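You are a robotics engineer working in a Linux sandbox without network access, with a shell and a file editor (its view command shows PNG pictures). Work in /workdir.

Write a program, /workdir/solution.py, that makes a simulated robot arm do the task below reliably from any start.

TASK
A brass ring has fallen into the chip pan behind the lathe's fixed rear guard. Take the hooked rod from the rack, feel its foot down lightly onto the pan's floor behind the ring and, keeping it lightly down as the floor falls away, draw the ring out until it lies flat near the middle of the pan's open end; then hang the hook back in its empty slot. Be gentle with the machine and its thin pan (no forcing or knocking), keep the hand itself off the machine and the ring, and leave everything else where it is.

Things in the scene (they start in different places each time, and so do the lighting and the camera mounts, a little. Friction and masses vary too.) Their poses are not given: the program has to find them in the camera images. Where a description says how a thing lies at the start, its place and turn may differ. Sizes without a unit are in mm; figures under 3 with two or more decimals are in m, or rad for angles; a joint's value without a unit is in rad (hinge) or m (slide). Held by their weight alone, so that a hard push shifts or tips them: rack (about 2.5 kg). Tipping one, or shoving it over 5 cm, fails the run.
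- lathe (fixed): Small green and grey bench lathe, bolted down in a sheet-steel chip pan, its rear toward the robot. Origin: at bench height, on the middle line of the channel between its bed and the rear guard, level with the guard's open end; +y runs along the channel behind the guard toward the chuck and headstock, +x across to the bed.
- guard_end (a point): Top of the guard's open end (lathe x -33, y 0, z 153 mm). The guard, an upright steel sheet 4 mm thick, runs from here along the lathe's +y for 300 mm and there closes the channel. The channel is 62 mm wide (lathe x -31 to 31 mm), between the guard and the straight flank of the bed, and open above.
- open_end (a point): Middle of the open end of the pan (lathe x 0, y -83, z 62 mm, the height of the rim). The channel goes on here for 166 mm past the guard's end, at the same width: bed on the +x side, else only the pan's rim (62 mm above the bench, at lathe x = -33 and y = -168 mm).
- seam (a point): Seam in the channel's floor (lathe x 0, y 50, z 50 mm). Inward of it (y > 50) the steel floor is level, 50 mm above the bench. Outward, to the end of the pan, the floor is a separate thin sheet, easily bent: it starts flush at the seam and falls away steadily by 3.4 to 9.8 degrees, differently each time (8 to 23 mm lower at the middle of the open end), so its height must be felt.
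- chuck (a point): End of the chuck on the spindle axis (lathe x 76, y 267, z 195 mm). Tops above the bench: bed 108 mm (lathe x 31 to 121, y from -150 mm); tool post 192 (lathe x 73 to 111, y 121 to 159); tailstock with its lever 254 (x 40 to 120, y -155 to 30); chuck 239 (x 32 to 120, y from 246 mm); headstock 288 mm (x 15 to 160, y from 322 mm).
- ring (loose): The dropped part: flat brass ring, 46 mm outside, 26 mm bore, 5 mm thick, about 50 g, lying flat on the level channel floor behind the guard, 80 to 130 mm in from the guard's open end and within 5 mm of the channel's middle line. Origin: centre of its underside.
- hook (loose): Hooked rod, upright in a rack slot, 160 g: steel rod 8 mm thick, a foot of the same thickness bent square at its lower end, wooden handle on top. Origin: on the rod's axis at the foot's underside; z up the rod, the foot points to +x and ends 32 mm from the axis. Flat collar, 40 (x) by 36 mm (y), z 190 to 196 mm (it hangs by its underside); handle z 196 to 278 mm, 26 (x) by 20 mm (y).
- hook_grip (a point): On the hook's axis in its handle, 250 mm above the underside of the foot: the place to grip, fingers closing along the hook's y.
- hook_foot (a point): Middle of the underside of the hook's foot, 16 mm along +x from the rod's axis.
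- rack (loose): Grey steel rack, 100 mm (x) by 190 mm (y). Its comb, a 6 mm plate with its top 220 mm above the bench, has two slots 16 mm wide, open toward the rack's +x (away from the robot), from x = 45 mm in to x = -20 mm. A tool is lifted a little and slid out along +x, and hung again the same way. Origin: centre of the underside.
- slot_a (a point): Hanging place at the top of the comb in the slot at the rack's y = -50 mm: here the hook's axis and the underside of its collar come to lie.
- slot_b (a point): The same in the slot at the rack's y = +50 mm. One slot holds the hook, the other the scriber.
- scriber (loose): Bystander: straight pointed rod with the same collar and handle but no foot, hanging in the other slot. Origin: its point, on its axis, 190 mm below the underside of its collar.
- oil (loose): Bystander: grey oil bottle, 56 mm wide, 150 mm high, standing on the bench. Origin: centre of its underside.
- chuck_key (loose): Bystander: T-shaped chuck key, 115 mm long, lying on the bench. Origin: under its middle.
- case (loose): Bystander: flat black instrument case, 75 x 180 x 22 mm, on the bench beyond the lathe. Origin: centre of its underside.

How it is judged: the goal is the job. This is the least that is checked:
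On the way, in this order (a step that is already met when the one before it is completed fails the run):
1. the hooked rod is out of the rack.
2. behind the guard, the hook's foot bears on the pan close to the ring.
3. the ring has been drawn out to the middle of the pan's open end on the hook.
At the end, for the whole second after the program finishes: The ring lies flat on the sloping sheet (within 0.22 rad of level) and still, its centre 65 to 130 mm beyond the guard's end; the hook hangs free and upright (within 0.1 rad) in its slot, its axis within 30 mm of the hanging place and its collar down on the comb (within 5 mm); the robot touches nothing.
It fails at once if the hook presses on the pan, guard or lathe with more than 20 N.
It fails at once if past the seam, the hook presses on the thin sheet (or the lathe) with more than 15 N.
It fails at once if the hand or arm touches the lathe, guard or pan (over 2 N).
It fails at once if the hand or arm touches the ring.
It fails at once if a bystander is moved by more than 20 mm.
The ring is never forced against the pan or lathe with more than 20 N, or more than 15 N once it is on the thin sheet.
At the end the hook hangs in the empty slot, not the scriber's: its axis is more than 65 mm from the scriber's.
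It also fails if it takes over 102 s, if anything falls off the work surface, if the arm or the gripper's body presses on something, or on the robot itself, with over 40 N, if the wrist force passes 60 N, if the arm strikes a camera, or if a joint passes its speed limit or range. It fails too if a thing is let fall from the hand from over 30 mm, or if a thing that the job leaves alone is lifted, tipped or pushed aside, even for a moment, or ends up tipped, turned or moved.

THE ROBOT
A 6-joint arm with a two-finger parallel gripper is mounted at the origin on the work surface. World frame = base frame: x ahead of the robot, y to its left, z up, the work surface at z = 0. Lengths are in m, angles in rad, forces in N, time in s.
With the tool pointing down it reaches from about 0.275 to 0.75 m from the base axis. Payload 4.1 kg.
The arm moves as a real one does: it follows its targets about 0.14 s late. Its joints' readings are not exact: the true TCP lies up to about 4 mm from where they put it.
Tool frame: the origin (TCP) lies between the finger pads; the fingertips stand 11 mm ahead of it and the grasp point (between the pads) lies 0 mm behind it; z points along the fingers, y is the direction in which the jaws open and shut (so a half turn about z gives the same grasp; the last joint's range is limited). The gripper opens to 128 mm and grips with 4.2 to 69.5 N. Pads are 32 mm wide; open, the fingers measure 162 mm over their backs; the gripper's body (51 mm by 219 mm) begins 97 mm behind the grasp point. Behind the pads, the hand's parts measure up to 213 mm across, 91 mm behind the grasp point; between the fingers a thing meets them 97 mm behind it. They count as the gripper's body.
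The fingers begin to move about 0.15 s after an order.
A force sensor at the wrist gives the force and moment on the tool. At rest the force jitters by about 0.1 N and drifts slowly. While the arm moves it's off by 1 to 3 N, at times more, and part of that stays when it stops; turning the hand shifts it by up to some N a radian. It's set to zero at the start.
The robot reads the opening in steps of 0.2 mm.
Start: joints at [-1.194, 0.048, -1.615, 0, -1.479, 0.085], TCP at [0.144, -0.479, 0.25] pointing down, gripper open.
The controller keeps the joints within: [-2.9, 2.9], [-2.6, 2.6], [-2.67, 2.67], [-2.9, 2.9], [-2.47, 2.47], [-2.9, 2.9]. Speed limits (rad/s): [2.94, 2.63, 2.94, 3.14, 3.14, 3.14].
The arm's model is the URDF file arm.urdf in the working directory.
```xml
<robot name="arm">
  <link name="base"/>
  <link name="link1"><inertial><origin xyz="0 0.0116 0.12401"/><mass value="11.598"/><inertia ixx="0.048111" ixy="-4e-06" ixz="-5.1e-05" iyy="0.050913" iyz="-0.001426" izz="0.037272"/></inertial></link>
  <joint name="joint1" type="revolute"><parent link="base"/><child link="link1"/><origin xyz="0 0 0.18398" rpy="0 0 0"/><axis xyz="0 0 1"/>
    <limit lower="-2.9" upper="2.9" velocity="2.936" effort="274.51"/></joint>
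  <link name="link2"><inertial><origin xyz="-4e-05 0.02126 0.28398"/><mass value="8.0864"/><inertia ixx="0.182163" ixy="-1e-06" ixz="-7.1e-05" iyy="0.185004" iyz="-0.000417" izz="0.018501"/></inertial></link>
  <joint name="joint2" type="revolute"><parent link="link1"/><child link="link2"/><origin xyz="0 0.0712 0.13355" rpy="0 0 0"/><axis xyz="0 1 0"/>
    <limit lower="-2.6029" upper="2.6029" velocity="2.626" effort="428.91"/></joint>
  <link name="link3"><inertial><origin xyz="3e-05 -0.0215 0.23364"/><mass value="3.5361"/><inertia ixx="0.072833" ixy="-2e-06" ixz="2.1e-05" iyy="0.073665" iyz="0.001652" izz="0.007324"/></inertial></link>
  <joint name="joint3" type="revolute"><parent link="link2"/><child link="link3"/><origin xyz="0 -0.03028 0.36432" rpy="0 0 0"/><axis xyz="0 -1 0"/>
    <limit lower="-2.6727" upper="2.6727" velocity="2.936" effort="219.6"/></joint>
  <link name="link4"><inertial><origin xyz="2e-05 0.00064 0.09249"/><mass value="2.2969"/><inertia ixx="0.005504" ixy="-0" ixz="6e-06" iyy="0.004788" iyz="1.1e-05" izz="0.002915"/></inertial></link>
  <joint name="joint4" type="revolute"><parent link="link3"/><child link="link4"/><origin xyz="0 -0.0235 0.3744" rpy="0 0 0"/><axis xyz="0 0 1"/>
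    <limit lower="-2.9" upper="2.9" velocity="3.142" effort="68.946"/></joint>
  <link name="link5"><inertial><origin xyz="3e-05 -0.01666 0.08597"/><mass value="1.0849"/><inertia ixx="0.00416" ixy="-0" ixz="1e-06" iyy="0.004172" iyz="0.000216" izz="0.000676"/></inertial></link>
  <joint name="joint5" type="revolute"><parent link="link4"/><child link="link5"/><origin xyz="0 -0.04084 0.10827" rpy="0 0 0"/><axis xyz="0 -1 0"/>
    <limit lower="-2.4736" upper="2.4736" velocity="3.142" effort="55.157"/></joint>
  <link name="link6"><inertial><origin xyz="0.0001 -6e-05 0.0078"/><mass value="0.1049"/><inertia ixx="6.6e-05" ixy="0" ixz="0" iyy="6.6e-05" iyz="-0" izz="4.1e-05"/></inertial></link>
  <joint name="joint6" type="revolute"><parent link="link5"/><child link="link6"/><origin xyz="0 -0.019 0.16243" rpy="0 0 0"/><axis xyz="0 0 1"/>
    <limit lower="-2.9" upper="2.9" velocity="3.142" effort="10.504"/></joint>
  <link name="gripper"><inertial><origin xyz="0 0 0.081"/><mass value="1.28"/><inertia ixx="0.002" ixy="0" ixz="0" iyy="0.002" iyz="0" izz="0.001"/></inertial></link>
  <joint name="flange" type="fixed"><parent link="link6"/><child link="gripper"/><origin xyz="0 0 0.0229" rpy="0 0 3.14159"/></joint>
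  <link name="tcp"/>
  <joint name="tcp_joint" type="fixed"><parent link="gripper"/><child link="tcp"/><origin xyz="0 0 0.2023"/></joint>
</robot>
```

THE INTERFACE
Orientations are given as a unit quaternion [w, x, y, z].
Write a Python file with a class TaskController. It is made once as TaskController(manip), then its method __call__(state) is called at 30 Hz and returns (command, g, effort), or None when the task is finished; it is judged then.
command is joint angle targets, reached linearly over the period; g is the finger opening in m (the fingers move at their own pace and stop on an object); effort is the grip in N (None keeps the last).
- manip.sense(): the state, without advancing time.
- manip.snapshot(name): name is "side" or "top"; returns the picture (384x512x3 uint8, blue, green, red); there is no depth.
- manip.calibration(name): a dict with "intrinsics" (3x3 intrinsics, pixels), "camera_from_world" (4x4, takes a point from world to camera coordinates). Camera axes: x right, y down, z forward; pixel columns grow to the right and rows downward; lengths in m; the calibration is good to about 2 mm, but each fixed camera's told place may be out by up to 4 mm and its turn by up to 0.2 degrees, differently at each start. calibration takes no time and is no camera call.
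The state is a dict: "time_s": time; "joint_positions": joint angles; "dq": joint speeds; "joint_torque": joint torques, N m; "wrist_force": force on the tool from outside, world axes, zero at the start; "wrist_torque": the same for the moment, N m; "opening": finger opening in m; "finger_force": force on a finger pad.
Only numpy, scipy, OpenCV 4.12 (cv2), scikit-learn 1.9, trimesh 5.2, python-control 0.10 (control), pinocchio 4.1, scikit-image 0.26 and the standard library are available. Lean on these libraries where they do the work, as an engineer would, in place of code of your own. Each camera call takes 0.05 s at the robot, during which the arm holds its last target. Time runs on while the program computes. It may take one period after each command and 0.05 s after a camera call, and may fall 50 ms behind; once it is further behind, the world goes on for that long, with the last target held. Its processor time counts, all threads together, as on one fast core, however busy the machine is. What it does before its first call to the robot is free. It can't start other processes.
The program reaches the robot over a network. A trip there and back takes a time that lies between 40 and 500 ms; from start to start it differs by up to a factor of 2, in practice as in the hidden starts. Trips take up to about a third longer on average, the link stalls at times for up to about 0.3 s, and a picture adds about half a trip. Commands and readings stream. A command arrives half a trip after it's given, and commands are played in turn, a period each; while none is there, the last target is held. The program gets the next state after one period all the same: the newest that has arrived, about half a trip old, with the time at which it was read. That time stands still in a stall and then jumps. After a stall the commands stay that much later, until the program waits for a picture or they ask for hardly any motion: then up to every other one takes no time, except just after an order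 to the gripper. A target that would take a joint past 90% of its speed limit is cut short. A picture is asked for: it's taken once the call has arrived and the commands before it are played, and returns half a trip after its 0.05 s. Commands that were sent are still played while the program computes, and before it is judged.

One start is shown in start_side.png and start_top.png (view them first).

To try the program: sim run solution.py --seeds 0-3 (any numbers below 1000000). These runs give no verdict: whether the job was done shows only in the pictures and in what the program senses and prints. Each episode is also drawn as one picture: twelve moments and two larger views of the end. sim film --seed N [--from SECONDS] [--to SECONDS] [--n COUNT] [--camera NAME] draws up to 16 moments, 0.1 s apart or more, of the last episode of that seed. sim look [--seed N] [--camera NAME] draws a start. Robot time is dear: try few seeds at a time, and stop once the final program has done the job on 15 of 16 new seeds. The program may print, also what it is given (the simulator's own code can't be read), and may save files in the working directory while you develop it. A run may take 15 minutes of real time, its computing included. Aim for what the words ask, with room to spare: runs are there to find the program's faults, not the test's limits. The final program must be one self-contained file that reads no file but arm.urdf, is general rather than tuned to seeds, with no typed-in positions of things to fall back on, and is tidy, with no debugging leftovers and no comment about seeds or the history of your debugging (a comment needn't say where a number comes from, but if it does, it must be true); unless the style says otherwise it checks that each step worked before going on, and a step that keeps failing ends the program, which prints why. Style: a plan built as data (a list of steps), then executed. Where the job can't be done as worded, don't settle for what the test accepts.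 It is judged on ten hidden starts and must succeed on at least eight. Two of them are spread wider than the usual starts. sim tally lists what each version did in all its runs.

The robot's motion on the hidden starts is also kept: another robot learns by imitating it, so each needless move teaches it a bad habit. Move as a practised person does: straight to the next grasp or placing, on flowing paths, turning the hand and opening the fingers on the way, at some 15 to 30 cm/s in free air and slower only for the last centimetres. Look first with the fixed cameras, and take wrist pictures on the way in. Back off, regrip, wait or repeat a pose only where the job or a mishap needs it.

View /workdir/start_side.png

View /workdir/start_top.png

```bash
cd /workdir; ls -la; sim --help; nproc; python -V
```

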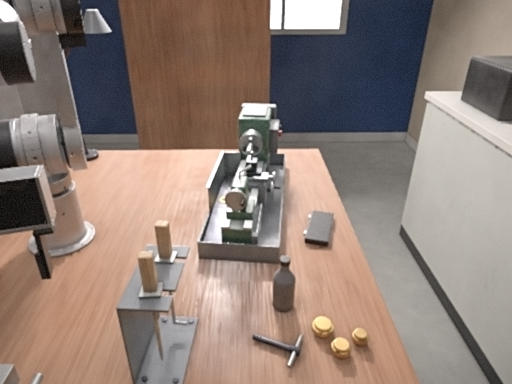

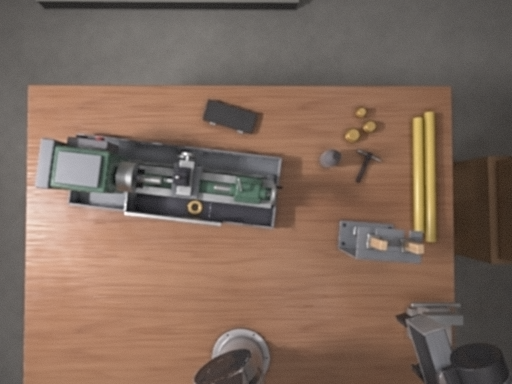

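```text
total 524
drwxr-xr-x  3 agent agent   4096 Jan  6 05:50 .
drwxr-xr-x 23 root  root    4096 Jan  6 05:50 ..
-rw-r--r--  1 agent agent   3057 Jan  1  1970 arm.urdf
drwxr-xr-x  2 agent agent   4096 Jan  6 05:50 pics
-rw-r--r--  1 agent agent 267734 Jan  1  1970 start_side.png
-rw-r--r--  1 agent agent 248588 Jan  1  1970 start_top.png
usage: sim [-h] {run,look,film,tally} ...

positional arguments:
  {run,look,film,tally}

options:
  -h, --help            show this help message and exit
4
Python 3.13.15
```

```bash
cd /workdir; for c in run look film tally; do sim $c --help; done; ls pics; sim tally
python -c "
import cv2
for n in ['side','top']:
    cv2.imwrite('/tmp/%s.png'%n, cv2.resize(cv2.imread('start_%s.png'%n),None,fx=3,fy=3,interpolation=cv2.INTER_CUBIC))"
```

View /tmp/top.png

View /tmp/side.png

```text
usage: sim run [-h] [--seeds SEEDS] [--film] program

positional arguments:
  program

options:
  -h, --help     show this help message and exit
  --seeds SEEDS
  --film
usage: sim look [-h] [--seed SEED] [--camera CAMERA]

options:
  -h, --help       show this help message and exit
  --seed SEED
  --camera CAMERA
usage: sim film [-h] [--seed SEED] [--from START] [--to STOP] [--n N]
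                [--camera CAMERA]

options:
  -h, --help       show this help message and exit
  --seed SEED
  --from START
  --to STOP
  --n N
  --camera CAMERA
usage: sim tally [-h] [program]

positional arguments:
  program

options:
  -h, --help  show this help message and exit
no runs yet
```

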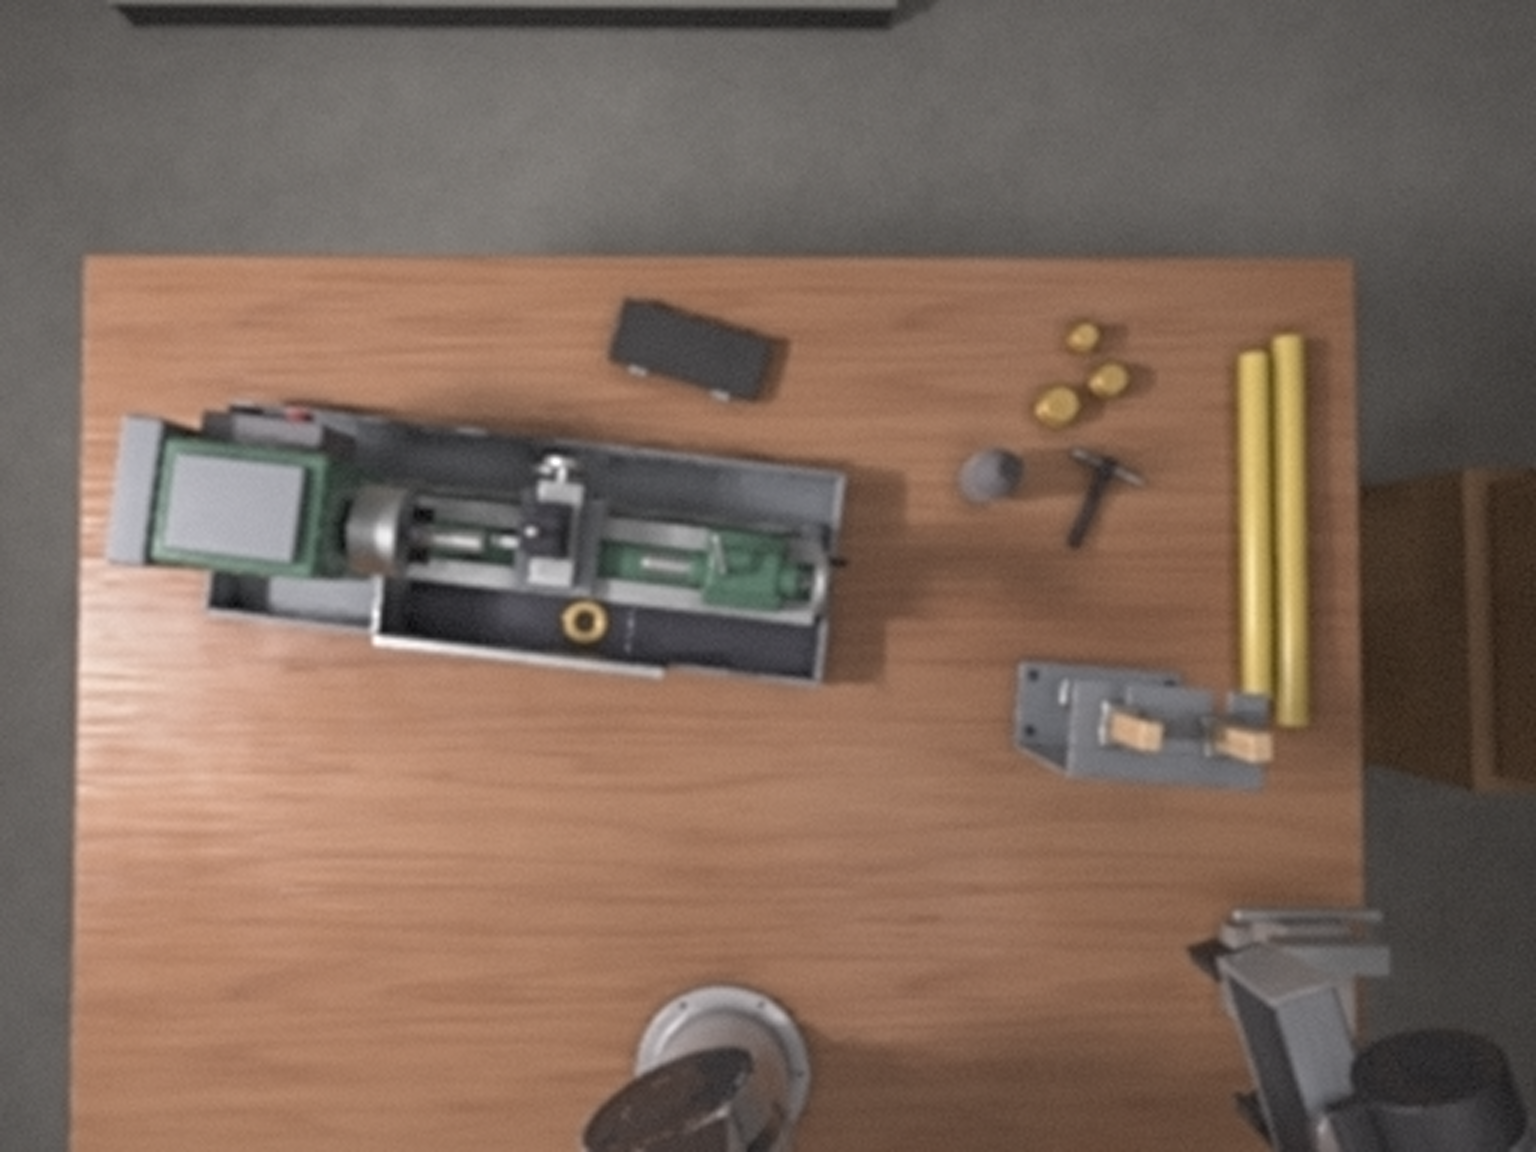

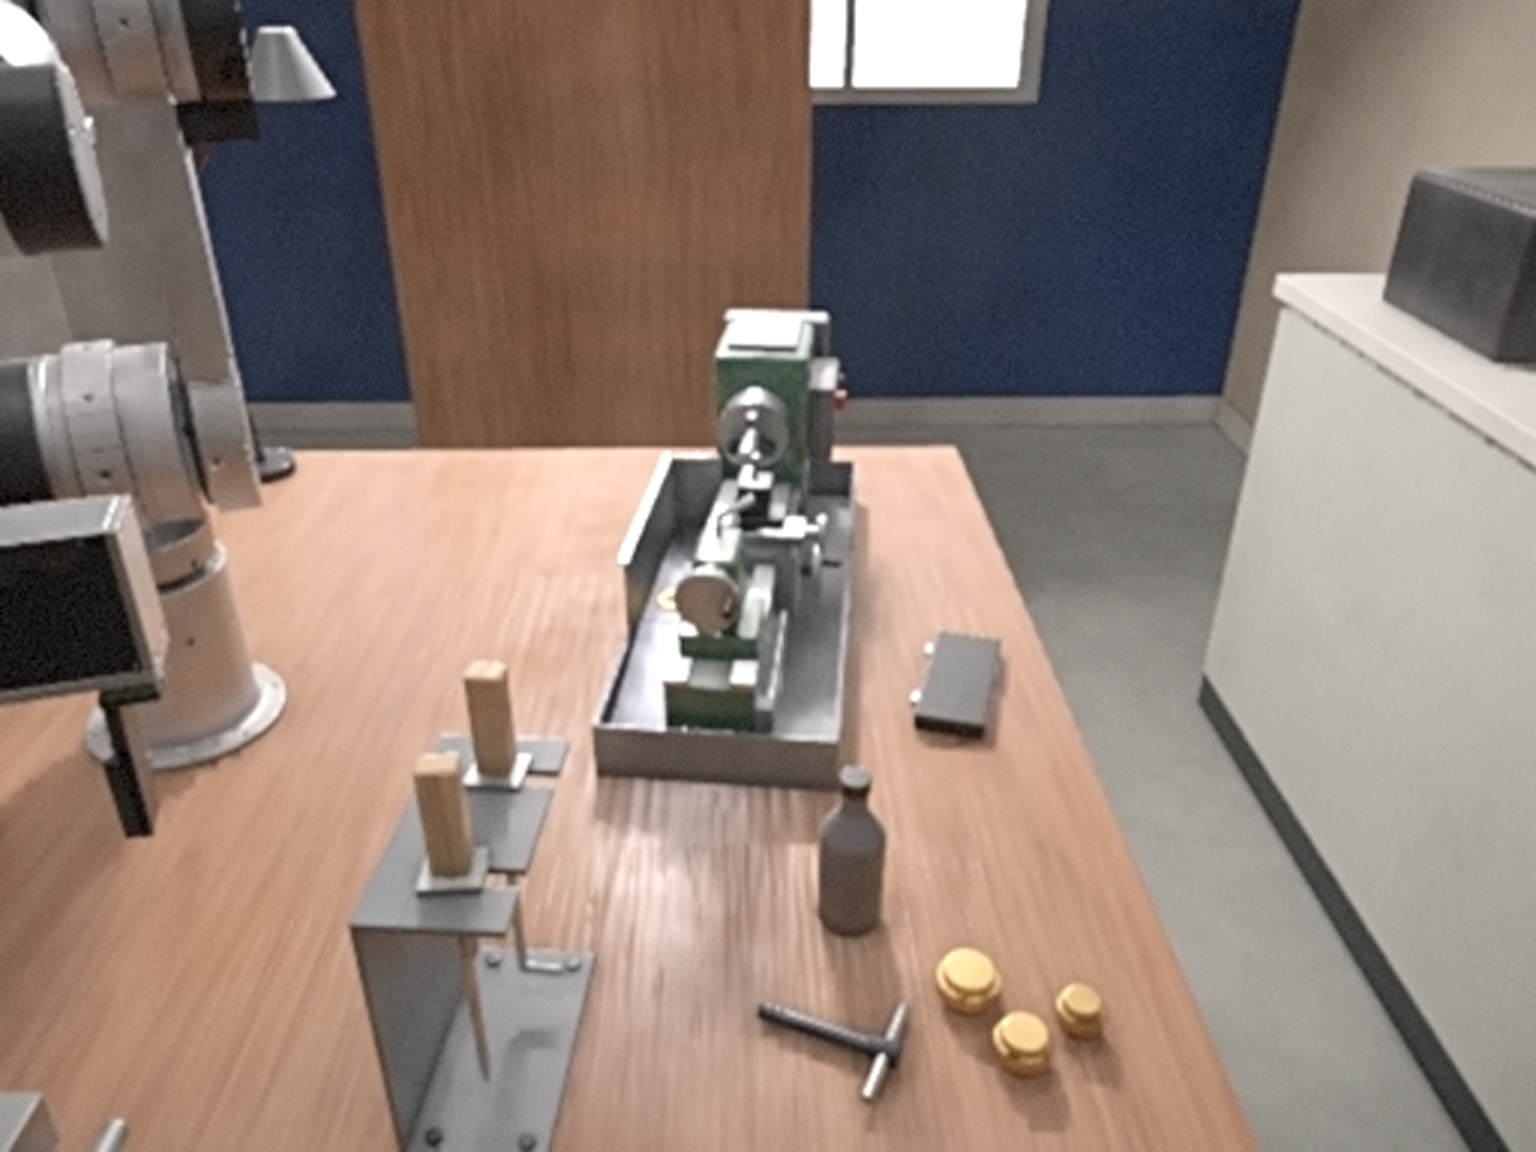

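```bash
cd /workdir; time sim look --seed 1; sim look --seed 2 --camera top; ls -la pics; python -c "
import cv2,glob
for f in glob.glob('pics/*'): print(f, cv2.imread(f).shape)"
```

```text
picture: /workdir/pics/look_1.png
picture: /workdir/pics/look_2.png
total 512
drwxr-xr-x 2 agent agent   4096 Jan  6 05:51 .
drwxr-xr-x 3 agent agent   4096 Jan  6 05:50 ..
-rw-r--r-- 1 agent agent 262566 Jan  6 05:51 look_1.png
-rw-r--r-- 1 agent agent 248285 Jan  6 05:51 look_2.png
pics/look_1.png (384, 512, 3)
pics/look_2.png (384, 512, 3)

real	0m5.874s
user	0m0.037s
sys	0m0.004s
```

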